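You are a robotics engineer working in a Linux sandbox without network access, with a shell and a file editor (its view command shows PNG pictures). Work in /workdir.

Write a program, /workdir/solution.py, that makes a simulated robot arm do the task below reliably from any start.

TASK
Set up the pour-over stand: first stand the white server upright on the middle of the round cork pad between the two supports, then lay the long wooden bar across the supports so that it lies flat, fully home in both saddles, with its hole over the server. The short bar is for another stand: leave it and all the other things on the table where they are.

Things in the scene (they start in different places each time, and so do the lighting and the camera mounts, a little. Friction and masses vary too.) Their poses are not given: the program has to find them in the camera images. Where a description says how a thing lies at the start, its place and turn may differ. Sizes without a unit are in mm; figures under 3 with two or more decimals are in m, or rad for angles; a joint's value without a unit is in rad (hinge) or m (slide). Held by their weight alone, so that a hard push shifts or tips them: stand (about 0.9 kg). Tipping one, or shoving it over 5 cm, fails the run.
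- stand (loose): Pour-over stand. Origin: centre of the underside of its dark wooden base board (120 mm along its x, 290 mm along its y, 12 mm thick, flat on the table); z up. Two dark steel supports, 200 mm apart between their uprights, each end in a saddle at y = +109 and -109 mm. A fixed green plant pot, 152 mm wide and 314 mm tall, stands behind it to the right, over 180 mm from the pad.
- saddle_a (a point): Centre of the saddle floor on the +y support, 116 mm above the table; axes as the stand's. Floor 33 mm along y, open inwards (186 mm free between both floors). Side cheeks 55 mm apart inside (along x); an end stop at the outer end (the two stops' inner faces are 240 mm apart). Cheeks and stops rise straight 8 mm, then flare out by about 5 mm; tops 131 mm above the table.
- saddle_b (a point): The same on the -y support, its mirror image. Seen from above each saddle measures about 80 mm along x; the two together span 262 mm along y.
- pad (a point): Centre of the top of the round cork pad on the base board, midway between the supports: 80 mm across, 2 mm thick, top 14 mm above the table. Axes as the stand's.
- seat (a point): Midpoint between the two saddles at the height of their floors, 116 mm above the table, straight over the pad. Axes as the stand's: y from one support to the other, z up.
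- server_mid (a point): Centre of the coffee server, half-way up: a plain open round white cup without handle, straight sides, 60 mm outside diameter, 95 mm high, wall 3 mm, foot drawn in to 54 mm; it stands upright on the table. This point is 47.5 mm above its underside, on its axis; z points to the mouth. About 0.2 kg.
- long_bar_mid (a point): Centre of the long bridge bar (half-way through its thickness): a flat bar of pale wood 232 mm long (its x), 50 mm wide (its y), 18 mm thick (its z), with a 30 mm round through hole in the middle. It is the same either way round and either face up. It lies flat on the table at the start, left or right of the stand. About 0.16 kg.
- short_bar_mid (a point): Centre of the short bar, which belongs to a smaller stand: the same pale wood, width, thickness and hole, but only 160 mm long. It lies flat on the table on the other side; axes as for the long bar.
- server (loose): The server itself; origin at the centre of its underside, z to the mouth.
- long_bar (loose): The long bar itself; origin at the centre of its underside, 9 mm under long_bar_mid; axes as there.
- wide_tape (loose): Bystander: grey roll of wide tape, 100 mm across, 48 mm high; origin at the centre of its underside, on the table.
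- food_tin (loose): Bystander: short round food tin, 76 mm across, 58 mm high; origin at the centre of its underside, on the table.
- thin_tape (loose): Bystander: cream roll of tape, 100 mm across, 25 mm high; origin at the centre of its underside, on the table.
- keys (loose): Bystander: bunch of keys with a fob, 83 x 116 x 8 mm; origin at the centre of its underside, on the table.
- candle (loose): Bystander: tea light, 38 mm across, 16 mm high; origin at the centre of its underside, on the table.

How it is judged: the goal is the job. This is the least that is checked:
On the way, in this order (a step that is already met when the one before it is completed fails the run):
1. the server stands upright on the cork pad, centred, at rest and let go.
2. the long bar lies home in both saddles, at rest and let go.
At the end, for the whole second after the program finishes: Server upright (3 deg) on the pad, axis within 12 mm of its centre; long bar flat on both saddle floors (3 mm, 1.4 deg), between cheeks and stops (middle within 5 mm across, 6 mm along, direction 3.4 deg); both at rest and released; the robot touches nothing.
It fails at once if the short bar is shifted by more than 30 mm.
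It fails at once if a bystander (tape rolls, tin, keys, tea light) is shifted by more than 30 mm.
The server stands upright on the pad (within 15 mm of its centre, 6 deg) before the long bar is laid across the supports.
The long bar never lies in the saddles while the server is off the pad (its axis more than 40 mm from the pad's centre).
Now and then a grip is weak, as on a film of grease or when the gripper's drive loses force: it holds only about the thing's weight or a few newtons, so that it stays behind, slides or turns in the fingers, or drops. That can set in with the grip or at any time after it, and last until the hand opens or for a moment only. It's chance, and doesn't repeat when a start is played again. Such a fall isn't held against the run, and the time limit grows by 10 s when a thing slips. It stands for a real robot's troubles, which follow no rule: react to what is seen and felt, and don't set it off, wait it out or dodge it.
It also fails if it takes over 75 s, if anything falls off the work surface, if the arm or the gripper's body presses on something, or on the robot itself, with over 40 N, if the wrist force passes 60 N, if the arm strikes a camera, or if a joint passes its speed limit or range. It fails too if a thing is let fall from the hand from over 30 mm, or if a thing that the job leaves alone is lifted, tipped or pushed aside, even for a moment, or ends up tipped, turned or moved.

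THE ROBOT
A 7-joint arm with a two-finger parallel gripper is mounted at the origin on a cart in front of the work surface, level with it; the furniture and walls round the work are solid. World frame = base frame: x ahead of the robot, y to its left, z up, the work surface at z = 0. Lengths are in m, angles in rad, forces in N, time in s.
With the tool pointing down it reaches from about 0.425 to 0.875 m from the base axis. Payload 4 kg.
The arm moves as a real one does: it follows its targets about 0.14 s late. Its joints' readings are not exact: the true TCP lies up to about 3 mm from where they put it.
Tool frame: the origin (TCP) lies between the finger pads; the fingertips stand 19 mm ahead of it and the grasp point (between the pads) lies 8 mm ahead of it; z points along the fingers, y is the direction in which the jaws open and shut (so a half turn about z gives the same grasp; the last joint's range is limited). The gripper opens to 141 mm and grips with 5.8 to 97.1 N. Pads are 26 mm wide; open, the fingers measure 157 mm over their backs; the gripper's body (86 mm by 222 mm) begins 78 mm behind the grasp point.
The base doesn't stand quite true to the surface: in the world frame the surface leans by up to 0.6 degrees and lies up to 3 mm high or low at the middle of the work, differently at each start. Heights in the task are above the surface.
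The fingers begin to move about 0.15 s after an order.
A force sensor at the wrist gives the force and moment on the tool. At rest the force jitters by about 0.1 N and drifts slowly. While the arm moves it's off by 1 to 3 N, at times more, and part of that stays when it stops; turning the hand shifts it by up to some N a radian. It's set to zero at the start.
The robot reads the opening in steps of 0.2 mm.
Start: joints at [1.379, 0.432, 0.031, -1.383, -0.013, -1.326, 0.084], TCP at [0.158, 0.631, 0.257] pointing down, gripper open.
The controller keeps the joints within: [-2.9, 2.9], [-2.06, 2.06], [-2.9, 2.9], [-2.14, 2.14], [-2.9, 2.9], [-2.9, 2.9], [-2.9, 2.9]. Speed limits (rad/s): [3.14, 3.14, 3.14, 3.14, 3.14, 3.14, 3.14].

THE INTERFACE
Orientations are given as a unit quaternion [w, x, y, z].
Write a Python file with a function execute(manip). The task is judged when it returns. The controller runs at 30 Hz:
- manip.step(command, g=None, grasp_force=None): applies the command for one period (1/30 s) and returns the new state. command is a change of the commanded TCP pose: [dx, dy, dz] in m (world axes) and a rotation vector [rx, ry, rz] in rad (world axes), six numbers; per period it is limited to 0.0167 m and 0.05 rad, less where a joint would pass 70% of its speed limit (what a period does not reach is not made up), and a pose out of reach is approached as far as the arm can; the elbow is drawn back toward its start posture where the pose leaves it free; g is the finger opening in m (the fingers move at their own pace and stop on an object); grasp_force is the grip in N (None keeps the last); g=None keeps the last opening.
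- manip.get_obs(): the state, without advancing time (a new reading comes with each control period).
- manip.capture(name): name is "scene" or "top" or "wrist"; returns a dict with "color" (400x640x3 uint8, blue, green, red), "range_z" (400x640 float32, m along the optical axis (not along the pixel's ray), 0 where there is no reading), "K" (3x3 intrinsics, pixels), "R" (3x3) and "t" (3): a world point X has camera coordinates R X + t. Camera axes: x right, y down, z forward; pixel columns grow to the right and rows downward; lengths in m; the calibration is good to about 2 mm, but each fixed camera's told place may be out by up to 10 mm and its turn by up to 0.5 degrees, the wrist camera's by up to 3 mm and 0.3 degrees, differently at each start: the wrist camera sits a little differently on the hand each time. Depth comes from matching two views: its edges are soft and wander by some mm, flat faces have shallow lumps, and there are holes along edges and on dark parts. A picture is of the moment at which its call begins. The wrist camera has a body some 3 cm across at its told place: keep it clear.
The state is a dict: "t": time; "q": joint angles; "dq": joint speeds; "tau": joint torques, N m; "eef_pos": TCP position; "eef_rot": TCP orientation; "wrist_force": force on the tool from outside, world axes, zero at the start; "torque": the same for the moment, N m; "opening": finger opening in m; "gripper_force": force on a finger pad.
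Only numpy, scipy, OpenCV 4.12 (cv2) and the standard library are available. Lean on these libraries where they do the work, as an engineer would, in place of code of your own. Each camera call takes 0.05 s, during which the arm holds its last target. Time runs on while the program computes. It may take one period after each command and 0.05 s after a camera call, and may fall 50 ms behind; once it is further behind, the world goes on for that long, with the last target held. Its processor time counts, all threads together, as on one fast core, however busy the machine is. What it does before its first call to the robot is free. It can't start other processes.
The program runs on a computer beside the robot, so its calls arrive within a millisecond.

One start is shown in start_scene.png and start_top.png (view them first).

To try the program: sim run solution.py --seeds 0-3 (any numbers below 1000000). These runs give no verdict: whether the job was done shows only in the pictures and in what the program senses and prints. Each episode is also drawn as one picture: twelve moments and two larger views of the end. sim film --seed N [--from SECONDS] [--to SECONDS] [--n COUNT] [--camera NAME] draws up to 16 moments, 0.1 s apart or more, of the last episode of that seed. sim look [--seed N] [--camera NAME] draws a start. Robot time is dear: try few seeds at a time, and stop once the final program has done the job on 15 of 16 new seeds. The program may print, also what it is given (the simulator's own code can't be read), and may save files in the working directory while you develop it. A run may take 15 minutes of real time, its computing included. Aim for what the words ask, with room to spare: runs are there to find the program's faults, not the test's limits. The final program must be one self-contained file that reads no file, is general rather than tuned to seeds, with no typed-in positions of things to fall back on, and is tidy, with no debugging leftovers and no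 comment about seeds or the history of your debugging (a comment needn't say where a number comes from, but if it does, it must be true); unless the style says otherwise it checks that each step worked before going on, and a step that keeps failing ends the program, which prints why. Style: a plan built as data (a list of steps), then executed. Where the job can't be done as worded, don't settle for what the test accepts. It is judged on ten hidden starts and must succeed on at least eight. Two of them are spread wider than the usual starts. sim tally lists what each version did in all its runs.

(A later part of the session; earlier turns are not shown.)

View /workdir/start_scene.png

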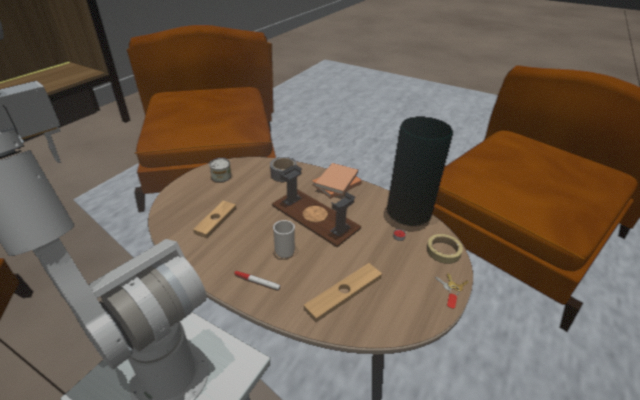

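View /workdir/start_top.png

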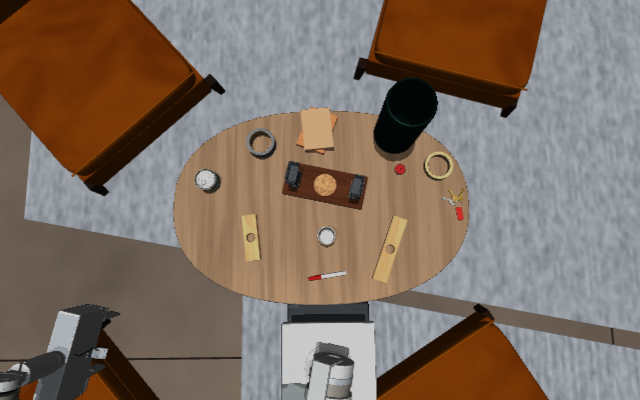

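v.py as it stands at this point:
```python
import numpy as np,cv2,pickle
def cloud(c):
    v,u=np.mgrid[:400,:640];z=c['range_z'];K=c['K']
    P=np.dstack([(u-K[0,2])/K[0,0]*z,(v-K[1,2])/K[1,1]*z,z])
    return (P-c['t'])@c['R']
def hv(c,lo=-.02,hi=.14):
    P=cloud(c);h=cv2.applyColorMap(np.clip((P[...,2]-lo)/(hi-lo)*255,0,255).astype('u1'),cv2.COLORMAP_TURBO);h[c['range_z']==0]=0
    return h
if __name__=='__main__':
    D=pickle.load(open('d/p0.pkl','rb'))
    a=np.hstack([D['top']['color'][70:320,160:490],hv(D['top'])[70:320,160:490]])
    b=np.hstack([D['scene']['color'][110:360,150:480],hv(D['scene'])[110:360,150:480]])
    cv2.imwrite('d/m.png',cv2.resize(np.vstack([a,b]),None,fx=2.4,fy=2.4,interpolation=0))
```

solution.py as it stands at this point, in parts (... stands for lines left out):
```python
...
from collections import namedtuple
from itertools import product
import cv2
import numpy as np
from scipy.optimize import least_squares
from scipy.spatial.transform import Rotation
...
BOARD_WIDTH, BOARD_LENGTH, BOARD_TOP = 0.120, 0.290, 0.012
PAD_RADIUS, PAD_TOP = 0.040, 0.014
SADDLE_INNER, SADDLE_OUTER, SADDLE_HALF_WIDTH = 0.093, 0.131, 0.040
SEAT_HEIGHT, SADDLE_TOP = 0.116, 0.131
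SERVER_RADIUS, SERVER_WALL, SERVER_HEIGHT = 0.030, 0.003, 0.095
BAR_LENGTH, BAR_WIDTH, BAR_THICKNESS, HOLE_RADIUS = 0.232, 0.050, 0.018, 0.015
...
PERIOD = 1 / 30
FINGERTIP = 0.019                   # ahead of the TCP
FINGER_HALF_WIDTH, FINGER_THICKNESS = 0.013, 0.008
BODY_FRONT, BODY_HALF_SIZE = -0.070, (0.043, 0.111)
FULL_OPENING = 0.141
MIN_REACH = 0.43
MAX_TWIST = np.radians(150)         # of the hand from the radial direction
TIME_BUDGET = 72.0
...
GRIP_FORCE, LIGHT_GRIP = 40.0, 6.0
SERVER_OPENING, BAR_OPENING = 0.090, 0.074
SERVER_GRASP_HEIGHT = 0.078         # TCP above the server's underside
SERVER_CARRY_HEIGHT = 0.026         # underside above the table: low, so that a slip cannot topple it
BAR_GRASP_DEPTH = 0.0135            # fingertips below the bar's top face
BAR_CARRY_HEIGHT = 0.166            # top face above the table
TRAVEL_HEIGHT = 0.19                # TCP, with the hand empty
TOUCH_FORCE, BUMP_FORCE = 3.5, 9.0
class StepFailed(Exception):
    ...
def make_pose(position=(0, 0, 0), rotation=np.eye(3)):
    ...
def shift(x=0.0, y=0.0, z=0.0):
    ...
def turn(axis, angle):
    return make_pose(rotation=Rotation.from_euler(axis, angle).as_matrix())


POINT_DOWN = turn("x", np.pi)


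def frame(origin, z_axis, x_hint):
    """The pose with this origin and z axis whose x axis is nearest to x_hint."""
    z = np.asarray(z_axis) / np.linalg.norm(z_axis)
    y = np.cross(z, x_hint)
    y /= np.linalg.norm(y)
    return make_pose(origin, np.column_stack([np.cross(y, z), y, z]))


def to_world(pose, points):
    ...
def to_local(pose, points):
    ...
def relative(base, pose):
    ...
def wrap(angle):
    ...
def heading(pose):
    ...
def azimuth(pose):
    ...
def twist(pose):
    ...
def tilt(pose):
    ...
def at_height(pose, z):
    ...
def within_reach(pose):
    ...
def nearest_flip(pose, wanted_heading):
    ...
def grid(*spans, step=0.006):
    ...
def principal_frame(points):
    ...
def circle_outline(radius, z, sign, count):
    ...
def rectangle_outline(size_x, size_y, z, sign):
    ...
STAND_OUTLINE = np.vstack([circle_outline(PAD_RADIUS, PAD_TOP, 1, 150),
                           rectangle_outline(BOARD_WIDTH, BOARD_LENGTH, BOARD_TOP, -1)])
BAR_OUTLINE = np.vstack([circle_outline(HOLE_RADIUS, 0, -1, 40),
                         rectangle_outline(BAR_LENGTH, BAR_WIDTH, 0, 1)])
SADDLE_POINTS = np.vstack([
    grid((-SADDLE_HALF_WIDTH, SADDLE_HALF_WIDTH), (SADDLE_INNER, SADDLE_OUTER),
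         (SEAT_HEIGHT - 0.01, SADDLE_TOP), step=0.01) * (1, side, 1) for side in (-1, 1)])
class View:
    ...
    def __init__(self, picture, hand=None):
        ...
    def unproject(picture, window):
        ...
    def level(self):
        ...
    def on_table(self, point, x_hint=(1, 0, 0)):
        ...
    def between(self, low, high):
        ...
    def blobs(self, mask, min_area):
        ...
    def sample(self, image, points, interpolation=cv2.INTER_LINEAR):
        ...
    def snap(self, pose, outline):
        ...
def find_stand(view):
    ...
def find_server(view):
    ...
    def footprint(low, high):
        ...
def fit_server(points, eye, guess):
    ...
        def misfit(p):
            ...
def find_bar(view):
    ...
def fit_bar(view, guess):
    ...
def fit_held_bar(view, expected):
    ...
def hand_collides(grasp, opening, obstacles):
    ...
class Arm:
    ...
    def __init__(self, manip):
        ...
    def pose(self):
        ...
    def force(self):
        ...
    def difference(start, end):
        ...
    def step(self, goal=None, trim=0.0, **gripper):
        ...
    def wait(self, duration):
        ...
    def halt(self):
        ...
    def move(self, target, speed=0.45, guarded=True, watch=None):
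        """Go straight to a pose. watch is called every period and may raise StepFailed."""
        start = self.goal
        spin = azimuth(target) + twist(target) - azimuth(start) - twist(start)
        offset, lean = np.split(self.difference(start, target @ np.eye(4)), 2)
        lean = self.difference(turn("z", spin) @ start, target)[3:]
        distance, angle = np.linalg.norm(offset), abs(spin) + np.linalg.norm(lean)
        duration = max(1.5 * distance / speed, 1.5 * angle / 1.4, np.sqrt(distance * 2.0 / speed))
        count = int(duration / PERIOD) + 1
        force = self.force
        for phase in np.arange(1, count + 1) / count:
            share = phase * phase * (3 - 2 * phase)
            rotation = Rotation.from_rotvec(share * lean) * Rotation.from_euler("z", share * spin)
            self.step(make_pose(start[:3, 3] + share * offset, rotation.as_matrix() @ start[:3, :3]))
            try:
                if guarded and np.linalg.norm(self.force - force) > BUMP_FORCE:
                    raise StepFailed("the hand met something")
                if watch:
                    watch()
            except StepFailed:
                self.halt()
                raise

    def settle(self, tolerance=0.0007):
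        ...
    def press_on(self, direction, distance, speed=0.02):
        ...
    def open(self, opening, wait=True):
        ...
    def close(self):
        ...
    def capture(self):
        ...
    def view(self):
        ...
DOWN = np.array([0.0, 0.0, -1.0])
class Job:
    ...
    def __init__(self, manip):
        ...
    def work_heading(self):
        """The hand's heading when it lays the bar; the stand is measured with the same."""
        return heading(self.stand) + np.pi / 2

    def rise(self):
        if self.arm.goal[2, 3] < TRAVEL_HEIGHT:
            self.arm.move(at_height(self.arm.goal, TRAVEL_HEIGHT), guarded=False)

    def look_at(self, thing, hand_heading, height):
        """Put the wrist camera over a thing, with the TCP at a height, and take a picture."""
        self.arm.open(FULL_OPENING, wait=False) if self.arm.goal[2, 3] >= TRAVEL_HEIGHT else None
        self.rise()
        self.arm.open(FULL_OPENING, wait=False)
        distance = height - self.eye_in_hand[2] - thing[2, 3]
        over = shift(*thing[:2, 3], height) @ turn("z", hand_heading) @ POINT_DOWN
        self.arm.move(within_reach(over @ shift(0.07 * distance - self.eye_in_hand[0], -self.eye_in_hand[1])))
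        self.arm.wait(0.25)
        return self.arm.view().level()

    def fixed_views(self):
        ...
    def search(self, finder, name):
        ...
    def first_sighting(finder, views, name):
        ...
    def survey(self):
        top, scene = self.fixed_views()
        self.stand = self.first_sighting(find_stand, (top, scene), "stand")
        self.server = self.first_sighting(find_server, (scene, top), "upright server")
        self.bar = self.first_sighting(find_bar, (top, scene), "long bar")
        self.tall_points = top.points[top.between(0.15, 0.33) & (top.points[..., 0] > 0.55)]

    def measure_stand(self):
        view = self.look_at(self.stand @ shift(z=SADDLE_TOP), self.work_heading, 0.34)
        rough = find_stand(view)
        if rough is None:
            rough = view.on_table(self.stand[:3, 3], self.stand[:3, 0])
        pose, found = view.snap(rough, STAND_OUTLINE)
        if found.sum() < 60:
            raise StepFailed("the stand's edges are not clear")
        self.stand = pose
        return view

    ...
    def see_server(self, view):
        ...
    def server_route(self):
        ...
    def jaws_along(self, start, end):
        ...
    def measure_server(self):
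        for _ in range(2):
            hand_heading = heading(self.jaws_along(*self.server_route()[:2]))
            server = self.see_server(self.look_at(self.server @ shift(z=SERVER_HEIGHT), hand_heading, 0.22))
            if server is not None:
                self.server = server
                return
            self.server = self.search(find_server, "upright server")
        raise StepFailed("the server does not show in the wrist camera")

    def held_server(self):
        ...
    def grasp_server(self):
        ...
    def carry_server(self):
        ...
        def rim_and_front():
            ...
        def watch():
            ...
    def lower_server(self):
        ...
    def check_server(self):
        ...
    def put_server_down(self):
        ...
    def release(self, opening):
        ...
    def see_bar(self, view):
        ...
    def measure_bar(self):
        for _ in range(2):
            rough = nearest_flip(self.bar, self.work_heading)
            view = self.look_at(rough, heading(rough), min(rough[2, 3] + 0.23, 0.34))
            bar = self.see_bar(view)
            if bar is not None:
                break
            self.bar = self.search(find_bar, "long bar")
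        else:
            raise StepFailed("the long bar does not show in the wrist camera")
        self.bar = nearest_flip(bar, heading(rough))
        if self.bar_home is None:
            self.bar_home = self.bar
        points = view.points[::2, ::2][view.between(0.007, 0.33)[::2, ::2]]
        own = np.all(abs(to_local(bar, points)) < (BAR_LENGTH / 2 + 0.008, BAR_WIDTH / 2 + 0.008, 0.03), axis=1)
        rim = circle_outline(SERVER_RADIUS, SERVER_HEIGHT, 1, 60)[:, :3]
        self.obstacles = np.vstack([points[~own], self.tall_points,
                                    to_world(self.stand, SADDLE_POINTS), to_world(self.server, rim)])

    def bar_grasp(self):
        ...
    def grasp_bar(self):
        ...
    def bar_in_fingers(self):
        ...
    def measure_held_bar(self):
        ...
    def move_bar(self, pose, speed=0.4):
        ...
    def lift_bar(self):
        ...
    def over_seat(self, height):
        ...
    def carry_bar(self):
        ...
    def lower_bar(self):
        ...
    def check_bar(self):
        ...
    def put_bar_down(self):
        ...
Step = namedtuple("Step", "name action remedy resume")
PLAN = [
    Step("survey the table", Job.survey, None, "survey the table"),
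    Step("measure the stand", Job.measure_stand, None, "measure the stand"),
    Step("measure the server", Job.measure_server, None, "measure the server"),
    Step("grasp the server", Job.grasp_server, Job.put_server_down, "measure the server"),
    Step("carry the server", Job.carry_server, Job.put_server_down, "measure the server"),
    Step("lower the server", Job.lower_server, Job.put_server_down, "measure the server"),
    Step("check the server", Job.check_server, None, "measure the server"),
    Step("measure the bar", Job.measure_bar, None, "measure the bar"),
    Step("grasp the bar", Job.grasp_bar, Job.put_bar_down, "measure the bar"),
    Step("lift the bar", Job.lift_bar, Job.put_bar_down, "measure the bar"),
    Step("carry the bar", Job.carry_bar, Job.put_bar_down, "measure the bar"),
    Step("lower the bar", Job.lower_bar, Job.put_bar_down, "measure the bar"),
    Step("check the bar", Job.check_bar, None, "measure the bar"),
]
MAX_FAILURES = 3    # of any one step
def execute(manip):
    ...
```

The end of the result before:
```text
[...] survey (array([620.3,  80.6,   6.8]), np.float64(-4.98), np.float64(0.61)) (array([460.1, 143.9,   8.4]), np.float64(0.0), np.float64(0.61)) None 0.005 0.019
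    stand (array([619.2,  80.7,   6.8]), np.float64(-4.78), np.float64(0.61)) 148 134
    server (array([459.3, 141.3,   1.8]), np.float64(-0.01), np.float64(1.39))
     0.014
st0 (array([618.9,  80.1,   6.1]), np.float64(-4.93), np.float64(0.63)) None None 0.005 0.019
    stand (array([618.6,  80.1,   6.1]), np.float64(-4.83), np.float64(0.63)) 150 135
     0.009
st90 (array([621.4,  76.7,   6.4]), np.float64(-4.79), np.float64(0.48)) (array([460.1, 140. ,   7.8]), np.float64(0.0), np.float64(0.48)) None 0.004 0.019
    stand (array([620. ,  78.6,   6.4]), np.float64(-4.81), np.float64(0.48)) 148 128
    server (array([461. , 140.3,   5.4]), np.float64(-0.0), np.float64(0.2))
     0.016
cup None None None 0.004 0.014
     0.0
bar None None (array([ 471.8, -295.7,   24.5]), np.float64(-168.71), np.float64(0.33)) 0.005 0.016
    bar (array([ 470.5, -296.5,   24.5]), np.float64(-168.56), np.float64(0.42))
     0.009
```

```bash
cd /workdir; python3 - <<'E'
s=open('solution.py').read()
a=s.index("    def look_at(self");b=s.index("    def measure_stand")
s=s[:a]+'''    def look_from(self, hand):
        self.rise()
        self.arm.open(FULL_OPENING, wait=False)
        self.arm.move(within_reach(hand))
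        self.arm.wait(0.25)
        return self.arm.view().level()

    def look_down_on(self, thing, hand_heading, height, aside=0.0):
        """Centre a thing in the free part of the wrist picture, with the TCP at a height."""
        x, y, z = self.eye_in_hand
        distance = height - z - thing[2, 3]
        return self.look_from(hand_over(*thing[:2, 3], height, hand_heading) @ shift(0.08 * distance - x, aside - y))

    def fixed_views(self):
        return [View(self.manip.capture(name)).level() for name in ("top", "scene")]

    def search(self, finder, name, views=()):
        """Find a thing in the given views, else in a sweep of the wrist camera and the fixed ones."""
        def candidates():
            yield from views
            for y in (-0.22, 0.0, 0.22):
                yield self.look_from(hand_over(0.5, y, 0.42, np.pi / 2))
            self.arm.move(hand_over(0.3, 0.48, 0.35, np.pi / 2))
            yield from self.fixed_views()

        for view in candidates():
            pose = finder(view)
            if pose is not None:
                return pose
        raise StepFailed(f"the {name} is not to be seen")

    def survey(self):
        top, scene = self.fixed_views()
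        self.tall_points = top.points[top.between(0.15, 0.33) & (top.points[..., 0] > 0.55)]
        self.stand = self.search(find_stand, "stand", (top, scene))
        self.server = self.search(find_server, "upright server", (scene, top))
        self.bar = self.search(find_bar, "long bar", (top, scene))

'''+s[b:]
s=s.replace("self.look_at(self.stand @ shift(z=SADDLE_TOP), self.work_heading, 0.34)","self.look_down_on(self.stand @ shift(z=SADDLE_TOP), self.work_heading, 0.34, aside=-0.04)")
s=s.replace("self.look_at(self.server @ shift(z=SERVER_HEIGHT), hand_heading, 0.22)","self.look_from(hand_over(*self.server[:2, 3], 0.21, hand_heading))")
s=s.replace("self.look_at(rough,","self.look_down_on(rough,")
s=s.replace('''def frame(origin''','''def hand_over(x, y, z, hand_heading):
    return shift(x, y, z) @ turn("z", hand_heading) @ POINT_DOWN


def frame(origin''')
s=s.replace("        offset, lean = np.split(self.difference(start, target @ np.eye(4)), 2)\n","        offset = target[:3, 3] - start[:3, 3]\n")
open('solution.py','w').write(s)
E
cat > devtail.py <<'E'

# ---- development recorder
import pickle, os
_exec=execute
def execute(manip):
    np.set_printoptions(precision=4,suppress=True)
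    L={'obs':[],'pics':[],'ev':[]}
    class M:
        def step(s,*a,**k):
            o=manip.step(*a,**k);L['obs'].append((o,a,k));return o
        def get_obs(s):return manip.get_obs()
        def capture(s,n):
            o=manip.get_obs();c=manip.capture(n);L['pics'].append((n,o,c,L['ev'][-1][1] if L['ev'] else ''));return c
    def w(st):
        def f(job):
            L['ev'].append((job.arm.state['t'],st.name))
            if 'hook' in globals(): hook(job,st.name)
            st.action(job)
        return st._replace(action=f)
    PLAN[:]=[w(s) for s in PLAN]
    try:_exec(M())
    finally:
        print(' '.join(f"{t:.1f}:{n.split()[0]}" for t,n in L['ev']))
        fn=f"d/r{int(abs(L['pics'][1][2]['t'][0])*1e5)}.pkl";print(fn)
        pickle.dump(L,open(fn,'wb'))
E
cat > dev.sh <<'E'
cat solution.py devtail.py $2 > dev.py; sim run dev.py --seeds $1
E
python3 - <<'E'
import pickle,numpy as np,cv2
from solution import *
c=pickle.load(open('d/p0.pkl','rb'))['top'];view=View(c).level()
known = view.valid.astype(np.float32)
weight = cv2.GaussianBlur(known, (0, 0), 1.0)
height = cv2.GaussianBlur(view.height * known, (0, 0), 1.0) / np.maximum(weight, 1e-3)
rise = cv2.magnitude(cv2.Sobel(height, -1, 1, 0), cv2.Sobel(height, -1, 0, 1)) / 8
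for st in (.7,1.1):
  smooth = rise < st * view.depth / view.K[0, 0]
  for p in view.blobs(view.between(0.010, 0.2) & smooth, 0.002):
    pose=principal_frame(p);lo,hi=np.percentile(to_local(pose,p),(.5,99.5),axis=0);print(st,pose[:3,3].round(3),(hi-lo).round(3))
E
sh dev.sh 11
```

```text
0.7 [0.83  0.028 0.041] [0.127 0.091 0.016]
0.7 [0.646 0.452 0.063] [0.056 0.049 0.015]
0.7 [0.596 0.088 0.02 ] [0.173 0.12  0.011]
0.7 [0.524 0.339 0.025] [0.143 0.049 0.013]
0.7 [ 0.463 -0.383  0.02 ] [0.101 0.04  0.015]
0.7 [ 0.388 -0.29   0.021] [0.111 0.047 0.015]
1.1 [0.831 0.027 0.04 ] [0.133 0.12  0.03 ]
1.1 [ 0.687 -0.411  0.021] [0.093 0.087 0.018]
1.1 [0.646 0.452 0.063] [0.06  0.053 0.014]
1.1 [0.596 0.089 0.02 ] [0.18  0.126 0.011]
1.1 [0.527 0.339 0.024] [0.155 0.057 0.014]
1.1 [ 0.463 -0.385  0.019] [0.108 0.058 0.016]
1.1 [ 0.387 -0.289  0.021] [0.115 0.055 0.016]
seed 11: ran (29.37 s, 0.11 s of it while the program computed)
  peaks (forces smoothed over 0.04 s; joint_speed as a share of its limit): {'wrist_N': 14.7, 'joint_speed': 0.66}
  printed:
    server: 4.1 mm from the pad's centre
    bar: 0.7 mm along, -1.0 mm across, higher end 0.1 mm over its seat
    Done after 27.9 s.
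    0.0:survey 0.0:measure 3.1:measure 4.6:grasp 7.1:carry 10.5:lower 12.5:check 14.2:measure 16.0:grasp 19.4:lift 21.0:carry 24.3:lower 26.6:check
    d/r351.pkl
seed 11 drawn, picture: /workdir/pics/film_4_11.png
1 run
```

View /workdir/pics/film_4_11.png

```bash
cd /workdir; cat > lg.py <<'E'
import pickle,sys,numpy as np,cv2
from v import hv
np.set_printoptions(precision=1,suppress=True,linewidth=200)
L=pickle.load(open(sys.argv[1],'rb'))
if sys.argv[2]=='p':
    P=[p for p in L['pics'] if p[0]=='wrist'];print([(i,round(p[1]['t'],1),p[3]) for i,p in enumerate(P)])
    idx=eval(sys.argv[3]);T=[np.hstack([P[i][2]['color'],hv(P[i][2],-.02,.18)])[:300] for i in idx]
    cv2.imwrite('d/m.png',np.vstack(T))
else:
  a,b,k=map(float,sys.argv[2:5])
  c=L['obs'][0][0]['eef_pos'].copy()
  for i,(o,ar,kw) in enumerate(L['obs']):
    c=c+ar[0][:3]
    if a<=o['t']<=b and i%k==0: print(f"{o['t']:.2f}",o['eef_pos']*1e3,(c-o['eef_pos'])*1e3,o['wrist_force'],round(o['opening']*1e3,1),round(o['gripper_force'],1),kw or '')
E
python3 lg.py d/r351.pkl 5.8 7.8 2;echo;python3 lg.py d/r351.pkl 9.8 12.4 2;echo; python3 lg.py d/r351.pkl 17.5 20 2; echo; python3 lg.py d/r351.pkl 23.3 26.4 2;  python3 lg.py d/r351.pkl p [2,3,-8,-7,-2,-1]
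```

View /workdir/d/m.png

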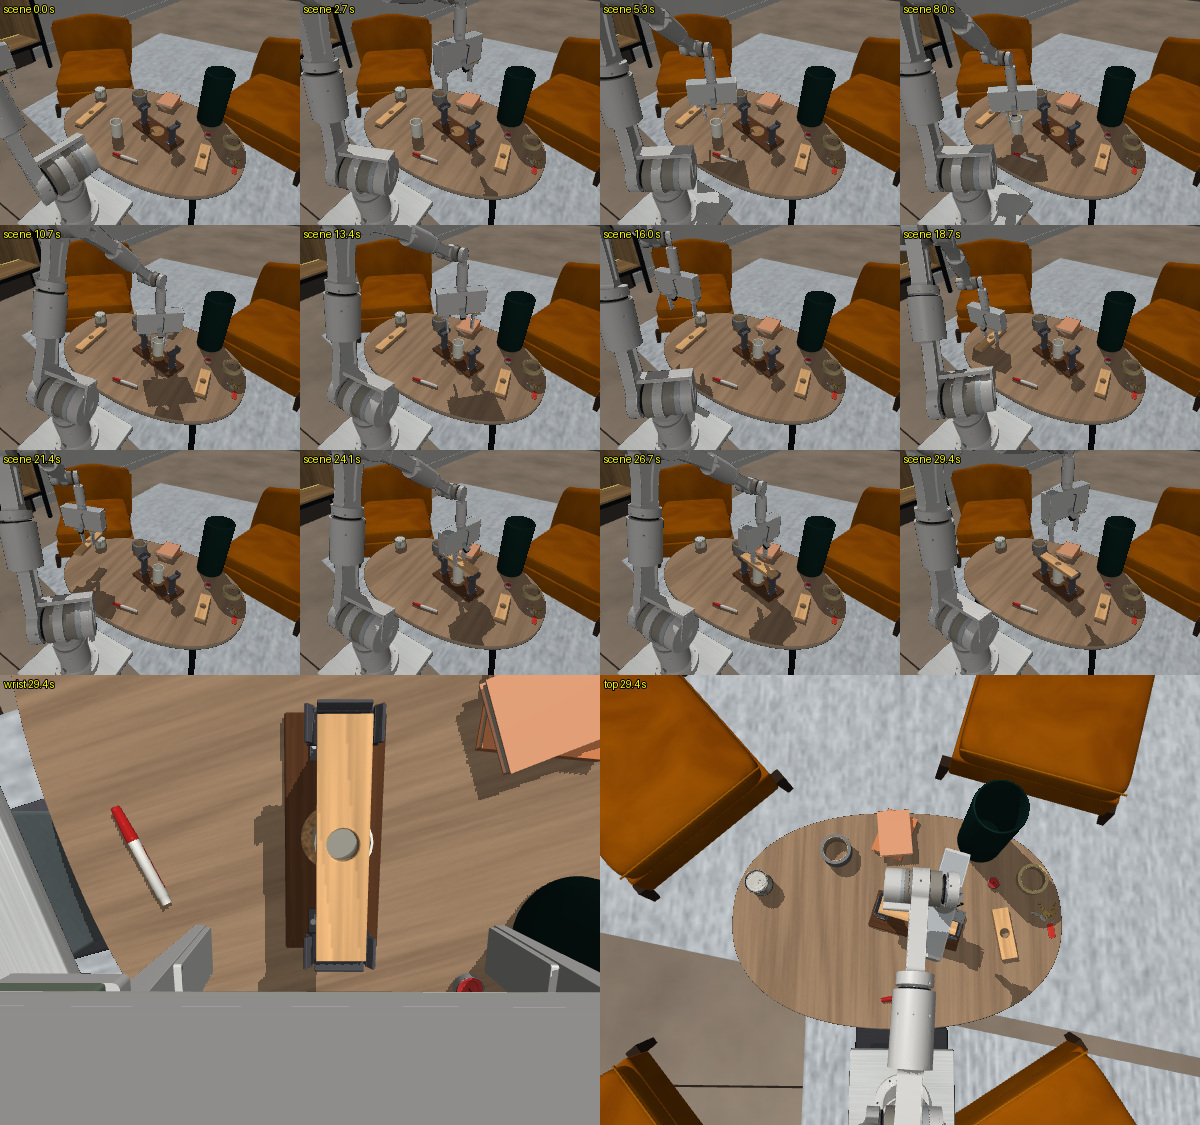

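```text
5.82 [418.1 127.9 102.3] [ -1.2   1.7 -12.6] [-0.6 -0.4  0. ] 90.1 0.0 
5.88 [418.1 128.1  96. ] [ -1.    1.5 -12.1] [-0.3 -0.1  0. ] 90.1 0.0 
5.95 [418.  128.3  90. ] [ -0.9   1.4 -11. ] [-0.3  0.1 -0.1] 90.1 0.0 
6.02 [417.9 128.4  84.4] [-0.8  1.3 -9.3] [-0.6  0.  -0.5] 90.1 0.0 
6.08 [417.9 128.4  79.6] [-0.8  1.2 -7.1] [-0.9  0.5 -0.1] 90.1 0.0 
6.15 [418.  128.4  75.9] [-0.8  1.2 -4.3] [-0.4  0.3 -0. ] 90.1 0.0 
6.22 [417.9 128.4  73.5] [-0.8  1.2 -2. ] [-0.6  0.3 -0.2] 90.1 0.0 
6.28 [418.  128.4  72.5] [-0.9  1.2 -0.9] [-0.6  0.2 -0.1] 90.1 0.0 
6.35 [418.2 128.5  72.1] [-1.1  1.3 -0.7] [-0.6  0.1  0. ] 90.1 0.0 
6.42 [418.2 128.5  72.1] [-1.4  1.5 -0.7] [-0.5  0.2  0.1] 90.1 0.0 
6.48 [418.  128.8  71.9] [-1.5  1.4 -0.8] [-0.7  0.3  0. ] 90.1 0.0 
6.55 [417.8 129.1  71.8] [-1.3  1.3 -0.6] [-0.6  0.3  0.2] 90.1 0.0 {'g': 0.0, 'grasp_force': 40.0}
6.62 [417.5 129.3  71.6] [-1.1  1.1 -0.5] [-0.7  0.4  0.1] 90.1 0.0 
6.68 [417.4 129.4  71.6] [-1.   1.  -0.5] [-0.6  0.3  0.1] 89.4 0.0 
6.75 [417.4 129.5  71.6] [-0.9  0.9 -0.4] [-0.7  0.3  0.2] 83.2 0.0 
6.82 [417.4 129.4  71.6] [-1.   0.9 -0.4] [-0.6  0.5 -0. ] 74.6 0.0 
6.88 [417.4 129.3  71.6] [-1.   1.  -0.5] [-0.6  0.3  0.1] 65.3 0.0 
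6.95 [417.3 129.2  71.5] [-0.9  1.1 -0.4] [-0.5  0.6  0.3] 60.3 40.0 
7.02 [417.3 129.2  71.5] [-0.9  1.1 -0.4] [-0.7  0.7  0.5] 60.3 40.0 
7.08 [417.3 129.1  71.6] [-0.9  1.2 -0.5] [-0.7  0.8  0.6] 60.3 40.0 
7.25 [417.4 129.   71.6] [-1.   1.3 -0.2] [-0.7  0.8  0.6] 60.3 40.0 
7.32 [417.4 129.   71.6] [-1.   1.4  1.5] [-0.8  0.7  0.6] 60.3 40.0 
7.43 [417.2 128.9  71.6] [-0.8  1.5  4.5] [ 0.1  0.5 -0.3] 60.3 40.0 
7.50 [415.7 128.2  71.9] [0.6 2.2 8. ] [-0.8  0.2 -2.3] 60.3 40.0 
7.62 [413.4 127.7  76.7] [2.9 2.8 7.6] [-2.2  0.1 -0.6] 60.3 40.0 
7.68 [414.5 128.   79.9] [1.7 2.5 9. ] [-0.7  0.2 -1.5] 60.3 40.0 
7.80 [416.4 128.9  87.1] [-0.2  1.7  5.9] [-0.3  0.3 -0.4] 60.3 40.0 

9.82 [523.2 -11.2 101.4] [ 6.8 -8.4 -0.3] [-0.3  0.2 -1.6] 60.3 40.0 
9.88 [527.8 -17.  101.5] [ 7.7 -9.9 -0.4] [-1.  -0.3 -0.9] 60.3 40.0 
10.00 [534.6 -27.  101.4] [ 5.6 -6.1 -0.2] [-0.2  1.  -1.7] 60.3 40.0 
10.07 [538.6 -31.4 101.5] [ 5.4 -6.7 -0.3] [-0.2 -0.1 -0.7] 60.3 40.0 
10.18 [544.3 -37.3 101.4] [ 2.6 -4.7 -0.2] [ 0.1  0.4 -1.4] 60.3 40.0 
10.25 [546.2 -40.9 101.6] [ 2.5 -3.4 -0.3] [-0.5 -0.5 -1.4] 60.3 40.0 
10.37 [549.1 -44.6 101.5] [ 0.2 -0.5 -0.2] [-0.3 -0.1 -1.8] 60.3 40.0 
10.43 [549.9 -45.6 101.6] [-0.5  0.5 -0.3] [-0.5  0.2 -1.4] 60.3 40.0 
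10.50 [550.1 -46.  101.6] [-0.8  0.8 -0.3] [-0.4  0.3 -1.3] 60.3 40.0 
10.62 [550.4 -46.1 101.2] [-1.1  0.9 -0.6] [-0.5  0.1 -1.4] 60.3 40.0 
10.68 [550.5 -46.1 101.1] [-1.2  0.9 -1.8] [-0.5  0.3 -1.3] 60.3 40.0 
10.75 [550.7 -46.  100.9] [-1.4  0.9 -2.9] [-0.6  0.2 -1.5] 60.3 40.0 
10.82 [551.2 -46.  100.6] [-1.9  0.8 -4. ] [-0.7  0.3 -1.1] 60.3 40.0 
10.88 [551.8 -46.1  99.7] [-2.5  0.9 -4.4] [-0.6  0.3 -1.4] 60.3 40.0 
10.95 [551.7 -46.2  98.4] [-2.4  1.  -4.4] [-0.3  0.1 -1.3] 60.3 40.0 
11.02 [551.3 -46.2  96.7] [-1.9  1.1 -4.1] [-0.7  0.1 -1.6] 60.3 40.0 
11.08 [551.  -46.2  95.1] [-1.7  1.1 -3.8] [-0.7  0.1 -1.4] 60.3 40.0 
11.15 [550.8 -46.3  93.5] [-1.4  1.1 -3.6] [-0.6  0.4 -1.5] 60.3 40.0 
11.22 [550.6 -46.3  92. ] [-1.3  1.2 -3.4] [-0.5  0.1 -1.2] 60.3 40.0 
11.28 [550.5 -46.3  90.5] [-1.2  1.2 -3.2] [-0.3  0.2 -1.4] 60.3 40.0 
11.35 [550.4 -46.4  89.1] [-1.1  1.3 -3.1] [-0.5  0.3 -1.3] 60.3 40.0 
11.42 [550.4 -46.3  87.7] [-1.1  1.2 -3.1] [-0.8  0.2 -1.5] 60.3 40.0 
11.48 [550.4 -46.4  87. ] [-1.   1.1 -2.3] [-1.1  0.8  6.4] 60.3 40.0 
11.55 [550.4 -46.3  87. ] [-0.8  0.7 -0.3] [-2.7  0.9 10.8] 60.3 40.0 
11.62 [550.5 -46.3  87. ] [-0.8  0.7 -0.3] [-4.2  1.  13.6] 60.3 40.0 
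11.68 [550.6 -46.3  86.9] [-0.9  0.7 -0.3] [-4.3  0.7 14.8] 60.3 40.0 
11.75 [551.  -46.2  86. ] [-1.3  0.5  0.6] [ 0.1  0.2 -0.3] 63.4 0.0 
11.82 [551.  -46.2  85.9] [-1.4  0.5  0.8] [-0.5 -0.   1.6] 71.2 0.0 
11.88 [550.6 -46.3  85.2] [-1.   0.7  1.5] [-0.7  0.4 -0.3] 80.3 0.0 
11.95 [550.3 -46.6  84.9] [-0.7  1.   1.8] [-0.4  0.4 -0.1] 87.4 0.0 
12.02 [550.2 -47.   85. ] [-0.6  1.3  3.4] [-0.5  0.4  0.1] 89.4 0.0 
12.08 [550.5 -47.6  85.9] [-0.9  2.   7. ] [-0.4 -0.1  0. ] 89.9 0.0 
12.15 [550.2 -47.5  88.3] [-0.6  2.  11.3] [0.3 0.4 0.1] 89.9 0.0 
12.22 [547.7 -47.3  92.3] [ 1.8  1.8 14.9] [-0.9  0.3 -0.9] 89.9 0.0 
12.28 [546.6 -47.1  98.8] [ 2.8  1.6 16.3] [-1.5 -0.1 -0.2] 89.9 0.0 
12.35 [547.9 -47.  106.8] [ 1.3  1.5 15.5] [-0.5  0.1  0.3] 89.9 0.0 

17.52 [474.7 369.5  59.9] [-1.1  1.3 -5.9] [-0.4  0.7 -0.4] 74.1 0.0 
17.58 [474.5 369.4  56.5] [-0.9  1.4 -2.8] [-0.6  0.8 -0.3] 74.1 0.0 
17.65 [474.5 369.5  55. ] [-0.9  1.3 -2.6] [-0.7  0.6 -0.1] 74.1 0.0 
17.72 [474.7 369.6  54.1] [-1.2  1.1 -4. ] [-0.6  0.5  0.4] 74.1 0.0 
17.78 [474.8 369.7  52.5] [-1.2  1.  -5.7] [-0.5  0.7  0.7] 74.1 0.0 
17.85 [474.9 369.7  50.1] [-1.3  1.  -7.1] [-0.9  0.5  0.6] 74.1 0.0 
17.92 [474.8 369.7  46.9] [-1.2  1.  -7.9] [-1.1  0.7  0.7] 74.1 0.0 
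17.98 [474.7 369.6  43.1] [-1.1  1.1 -8.2] [-0.8  0.4  0.2] 74.1 0.0 
18.05 [474.6 369.5  39.1] [-1.   1.2 -8. ] [-0.9  0.5  0.2] 74.1 0.0 
18.12 [474.6 369.5  35.2] [-1.   1.2 -7.3] [-1.1  0.3  0.2] 74.1 0.0 
18.18 [474.6 369.4  31.5] [-0.9  1.3 -6. ] [-0.6  0.3  0.2] 74.1 0.0 
18.25 [474.5 369.4  28.4] [-0.9  1.3 -4.3] [-0.6  0.9 -0.3] 74.1 0.0 
18.32 [474.5 369.4  26.2] [-0.8  1.3 -2.2] [-0.9  0.5 -0.3] 74.1 0.0 
18.38 [474.5 369.4  25. ] [-0.9  1.3 -1. ] [-0.8  0.5 -0.2] 74.1 0.0 
18.45 [474.6 369.4  24.5] [-1.   1.3 -0.6] [-0.8  0.7 -0.1] 74.1 0.0 
18.52 [474.5 369.4  24.3] [-0.9  1.3 -1.7] [-0.8  0.5  0.3] 74.1 0.0 
18.58 [474.6 369.4  23.8] [-1.   1.3 -2.5] [-0.9  0.7  0.4] 74.1 0.0 
18.65 [474.8 369.5  22.9] [-1.1  1.1 -3. ] [-0.8  0.7  0.3] 74.1 0.0 
18.72 [474.9 369.6  21.7] [-1.2  1.  -3.1] [-0.6  0.8  0.2] 74.1 0.0 
18.78 [474.8 369.6  20.4] [-1.1  1.1 -3.1] [-0.8  0.7  0.4] 74.1 0.0 
18.85 [474.7 369.5  19. ] [-1.   1.1 -3. ] [-0.7  0.7  0.3] 74.1 0.0 
18.92 [474.6 369.5  17.7] [-0.8  0.9  0.3] [-0.6  0.8  0. ] 74.1 0.0 
18.98 [474.5 369.3  17.3] [-0.6  1.   1.3] [-0.9  0.6 -0.1] 74.1 0.0 {'g': 0.0, 'grasp_force': 40.0}
19.05 [474.7 369.   17.4] [-0.7  1.3  1.2] [-0.4  0.9 -0.1] 74.1 0.0 
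19.12 [474.2 368.5  17.5] [-0.3  1.8  1.1] [-0.8  0.7  0.3] 73.4 0.0 
19.18 [473.9 368.2  17.5] [0.  2.1 1.1] [-0.8  0.6  0.1] 67.2 0.0 
19.25 [473.7 367.9  17.5] [0.2 2.4 1.1] [-0.7  0.6  0.1] 58.6 0.0 
19.32 [473.7 368.2  17.7] [0.2 2.1 0.9] [-0.1 -0.9  0.4] 49.8 40.1 
19.38 [473.7 368.2  17.8] [0.2 2.1 0.8] [-0.8  0.7 -1.8] 49.8 40.0 
19.45 [474.  368.3  18.1] [-0.1  2.   0.5] [-0.7  0.7 -1.6] 49.8 40.0 
19.57 [474.6 368.7  18.6] [-0.7  1.6  0.9] [-0.6  0.8 -1.7] 49.8 40.0 
19.63 [474.5 368.7  18.8] [-1.   1.7  3. ] [-0.6  0.6 -1.6] 49.8 40.0 
19.70 [474.2 368.6  19.1] [-1.   2.   5.9] [-0.5  0.6 -1.6] 49.8 40.0 
19.77 [473.5 368.3  20.1] [-0.7  2.4  8.6] [-0.5  0.5 -2.6] 49.8 40.0 
19.83 [473.1 368.4  23.1] [-0.8  2.4  9.4] [-0.8  0.4 -2.1] 49.8 40.0 
19.90 [473.2 368.9  27.2] [-1.2  2.1  8.5] [-0.6  0.2 -1.7] 49.8 40.0 
19.97 [473.1 369.3  31.3] [-1.4  1.8  6.7] [-1.1  0.6 -1.6] 49.8 40.0 

23.33 [533.2  21.9 168.7] [  7.9 -34.6  -1.8] [ 0.2  0.7 -1.1] 49.8 40.0 
23.40 [536.9   0.5 168.9] [  6.7 -27.3  -2.1] [ 0.5 -1.2 -1.7] 49.8 40.0 
23.47 [539.6 -16.7 169. ] [  5.9 -21.   -2.2] [ 0.4 -1.  -1.1] 49.8 40.0 
23.53 [542.  -29.5 168.9] [  4.8 -15.   -2. ] [ 0.4 -0.6 -2.1] 49.8 40.0 
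23.60 [544.  -39.3 168.8] [ 3.2 -7.6 -2. ] [ 0.1 -0.6 -1.6] 49.8 40.0 
23.67 [545.3 -46.2 168.7] [ 1.9 -0.8 -2.7] [-0.2 -1.6 -1.4] 49.8 40.0 
23.73 [546.3 -48.4 168.2] [ 0.9  1.5 -4.2] [ 0.  -0.4 -1.5] 49.8 40.0 
23.80 [546.6 -48.7 166.8] [ 0.6  1.7 -5.4] [-0.4  0.2 -1.4] 49.8 40.0 
23.87 [546.9 -48.6 165.1] [ 0.4  1.6 -6.4] [-1.2  0.2 -1.7] 49.8 40.0 
23.93 [549.  -48.6 163.3] [-1.7  1.6 -6.7] [ 0.   0.4 -1.2] 49.8 40.0 
24.00 [550.6 -48.7 161.1] [-3.3  1.7 -5.2] [-0.   0.2 -1.7] 49.8 40.0 
24.07 [550.8 -48.7 158.9] [-3.5  1.7 -3.1] [ 0.4  0.2 -1.9] 49.8 40.0 
24.13 [549.6 -48.7 157.7] [-2.3  1.7 -1.8] [-0.1  0.2 -1.7] 49.8 40.0 
24.20 [548.4 -48.7 157.1] [-1.2  1.8 -1.4] [-0.2 -0.1 -1.7] 49.8 40.0 
24.27 [547.8 -48.4 156.6] [-0.6  1.8 -1.1] [-0.3 -0.  -1.7] 49.8 40.0 
24.38 [548.  -48.  156.2] [-0.8  1.4 -1.4] [-0.2  0.2 -1.6] 49.8 40.0 
24.45 [548.2 -47.8 155.9] [-1.   1.3 -2.4] [-0.2  0.2 -1. ] 49.8 40.0 
24.52 [548.2 -47.8 155. ] [-1.   1.2 -2.9] [-0.3  0.2 -1.2] 49.8 40.0 
24.58 [548.2 -47.9 153.8] [-1.   1.3 -3. ] [-0.2  0.  -1.5] 49.8 40.0 
24.65 [548.1 -47.9 152.5] [-0.9  1.3 -3. ] [-0.5 -0.1 -1.4] 49.8 40.0 
24.72 [548.1 -47.9 151.1] [-0.9  1.3 -3. ] [-0.5 -0.2 -1.5] 49.8 40.0 
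24.78 [548.2 -47.9 149.8] [-0.9  1.3 -3. ] [-0.1  0.  -1.2] 49.8 40.0 
24.85 [548.2 -47.8 148.4] [-1.   1.2 -3. ] [-0.5 -0.3 -1.5] 49.8 40.0 
24.92 [548.2 -47.8 147.1] [-1.   1.2 -3. ] [-0.1 -0.  -1.5] 49.8 40.0 
24.98 [548.2 -47.8 145.8] [-1.   1.2 -3. ] [-0.3  0.  -1.5] 49.8 40.0 
25.05 [548.2 -47.9 144.4] [-1.   1.3 -3. ] [-0.2  0.  -1.7] 49.8 40.0 
25.12 [548.2 -47.9 143.1] [-1.   1.3 -3. ] [-0.3 -0.1 -1.6] 49.8 40.0 
25.18 [548.2 -47.8 141.8] [-1.   1.2 -2.9] [-0.2 -0.2 -1.4] 49.8 40.0 
25.25 [548.2 -47.8 140.5] [-1.   1.2 -3. ] [-0.1 -0.2 -1.5] 49.8 40.0 
25.32 [548.2 -47.8 139.1] [-1.   1.2 -3. ] [-0.4 -0.2 -1.5] 49.8 40.0 
25.38 [548.2 -47.9 137.8] [-1.   1.3 -3. ] [-0.5 -0.2 -1.6] 49.8 40.0 
25.45 [548.2 -47.8 136.4] [-1.   1.2 -3. ] [-0.5  0.  -1.5] 49.8 40.0 
25.52 [548.2 -47.8 135.2] [-1.   1.2 -3. ] [-0.6  0.9 11.9] 49.8 40.0 
25.58 [548.4 -47.9 135.1] [-1.1  1.2 -1.3] [-2.7  0.6 11. ] 49.8 40.0 
25.65 [548.5 -47.9 135.2] [-1.1  1.2 -0.7] [-2.8  0.4 11.1] 49.8 40.0 {'g': 0.074}
25.72 [548.5 -47.9 135.1] [-1.1  1.2 -0.7] [-2.7  0.4 10.9] 49.8 40.0 
25.78 [548.6 -47.9 135.1] [-1.2  1.2 -0.6] [-0.7  0.2  3.3] 50.4 0.0 
25.85 [549.1 -47.8 134.5] [-1.7  1.1 -0.1] [-0.3  0.   0. ] 56.5 0.0 
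25.92 [548.8 -47.8 134.4] [-1.4  1.1  0.1] [-0.1  0.1 -0.6] 65.1 0.0 
25.98 [548.5 -47.9 134.5] [-1.1  1.2 -0.1] [-0.1 -0.1  0.4] 71.7 0.0 
26.05 [548.4 -47.8 134.5] [-1.1  1.1  1.7] [-0.5 -0.1  0.3] 73.4 0.0 
26.12 [548.5 -47.8 134.4] [-1.2  1.2  6.3] [ 0.   0.  -0.3] 73.9 0.0 
26.18 [547.7 -47.8 134.8] [-0.5  1.2 12.5] [ 0.2 -0.  -1.3] 73.9 0.0 
26.25 [546.1 -47.6 138.4] [ 1.   1.1 16.6] [-0.2 -0.2 -1. ] 73.9 0.0 
26.32 [545.2 -47.5 145.1] [ 1.8  1.1 17.7] [-0.5 -0.  -0.6] 73.9 0.0 
26.38 [546.2 -47.7 153.4] [ 0.7  1.4 16.7] [-0.2 -0.7 -0.2] 73.9 0.0 
[(0, 0.0, ''), (1, 3.1, 'measure the stand'), (2, 4.6, 'measure the server'), (3, 7.1, 'grasp the server'), (4, 7.2, 'carry the server'), (5, 7.3, 'carry the server'), (6, 7.5, 'carry the server'), (7, 7.7, 'carry the server'), (8, 7.9, 'carry the server'), (9, 8.1, 'carry the server'), (10, 8.3, 'carry the server'), (11, 8.4, 'carry the server'), (12, 8.6, 'carry the server'), (13, 8.8, 'carry the server'), (14, 9.0, 'carry the server'), (15, 9.2, 'carry the server'), (16, 9.4, 'carry the server'), (17, 9.6, 'carry the server'), (18, 9.7, 'carry the server'), (19, 9.9, 'carry the server'), (20, 10.1, 'carry the server'), (21, 10.3, 'carry the server'), (22, 10.5, 'carry the server'), (23, 14.2, 'check the server'), (24, 16.0, 'measure the bar'), (25, 19.4, 'lift the bar'), (26, 20.1, 'lift the bar'), (27, 22.3, 'carry the bar'), (28, 24.3, 'carry the bar'), (29, 27.9, 'check the bar')]
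```

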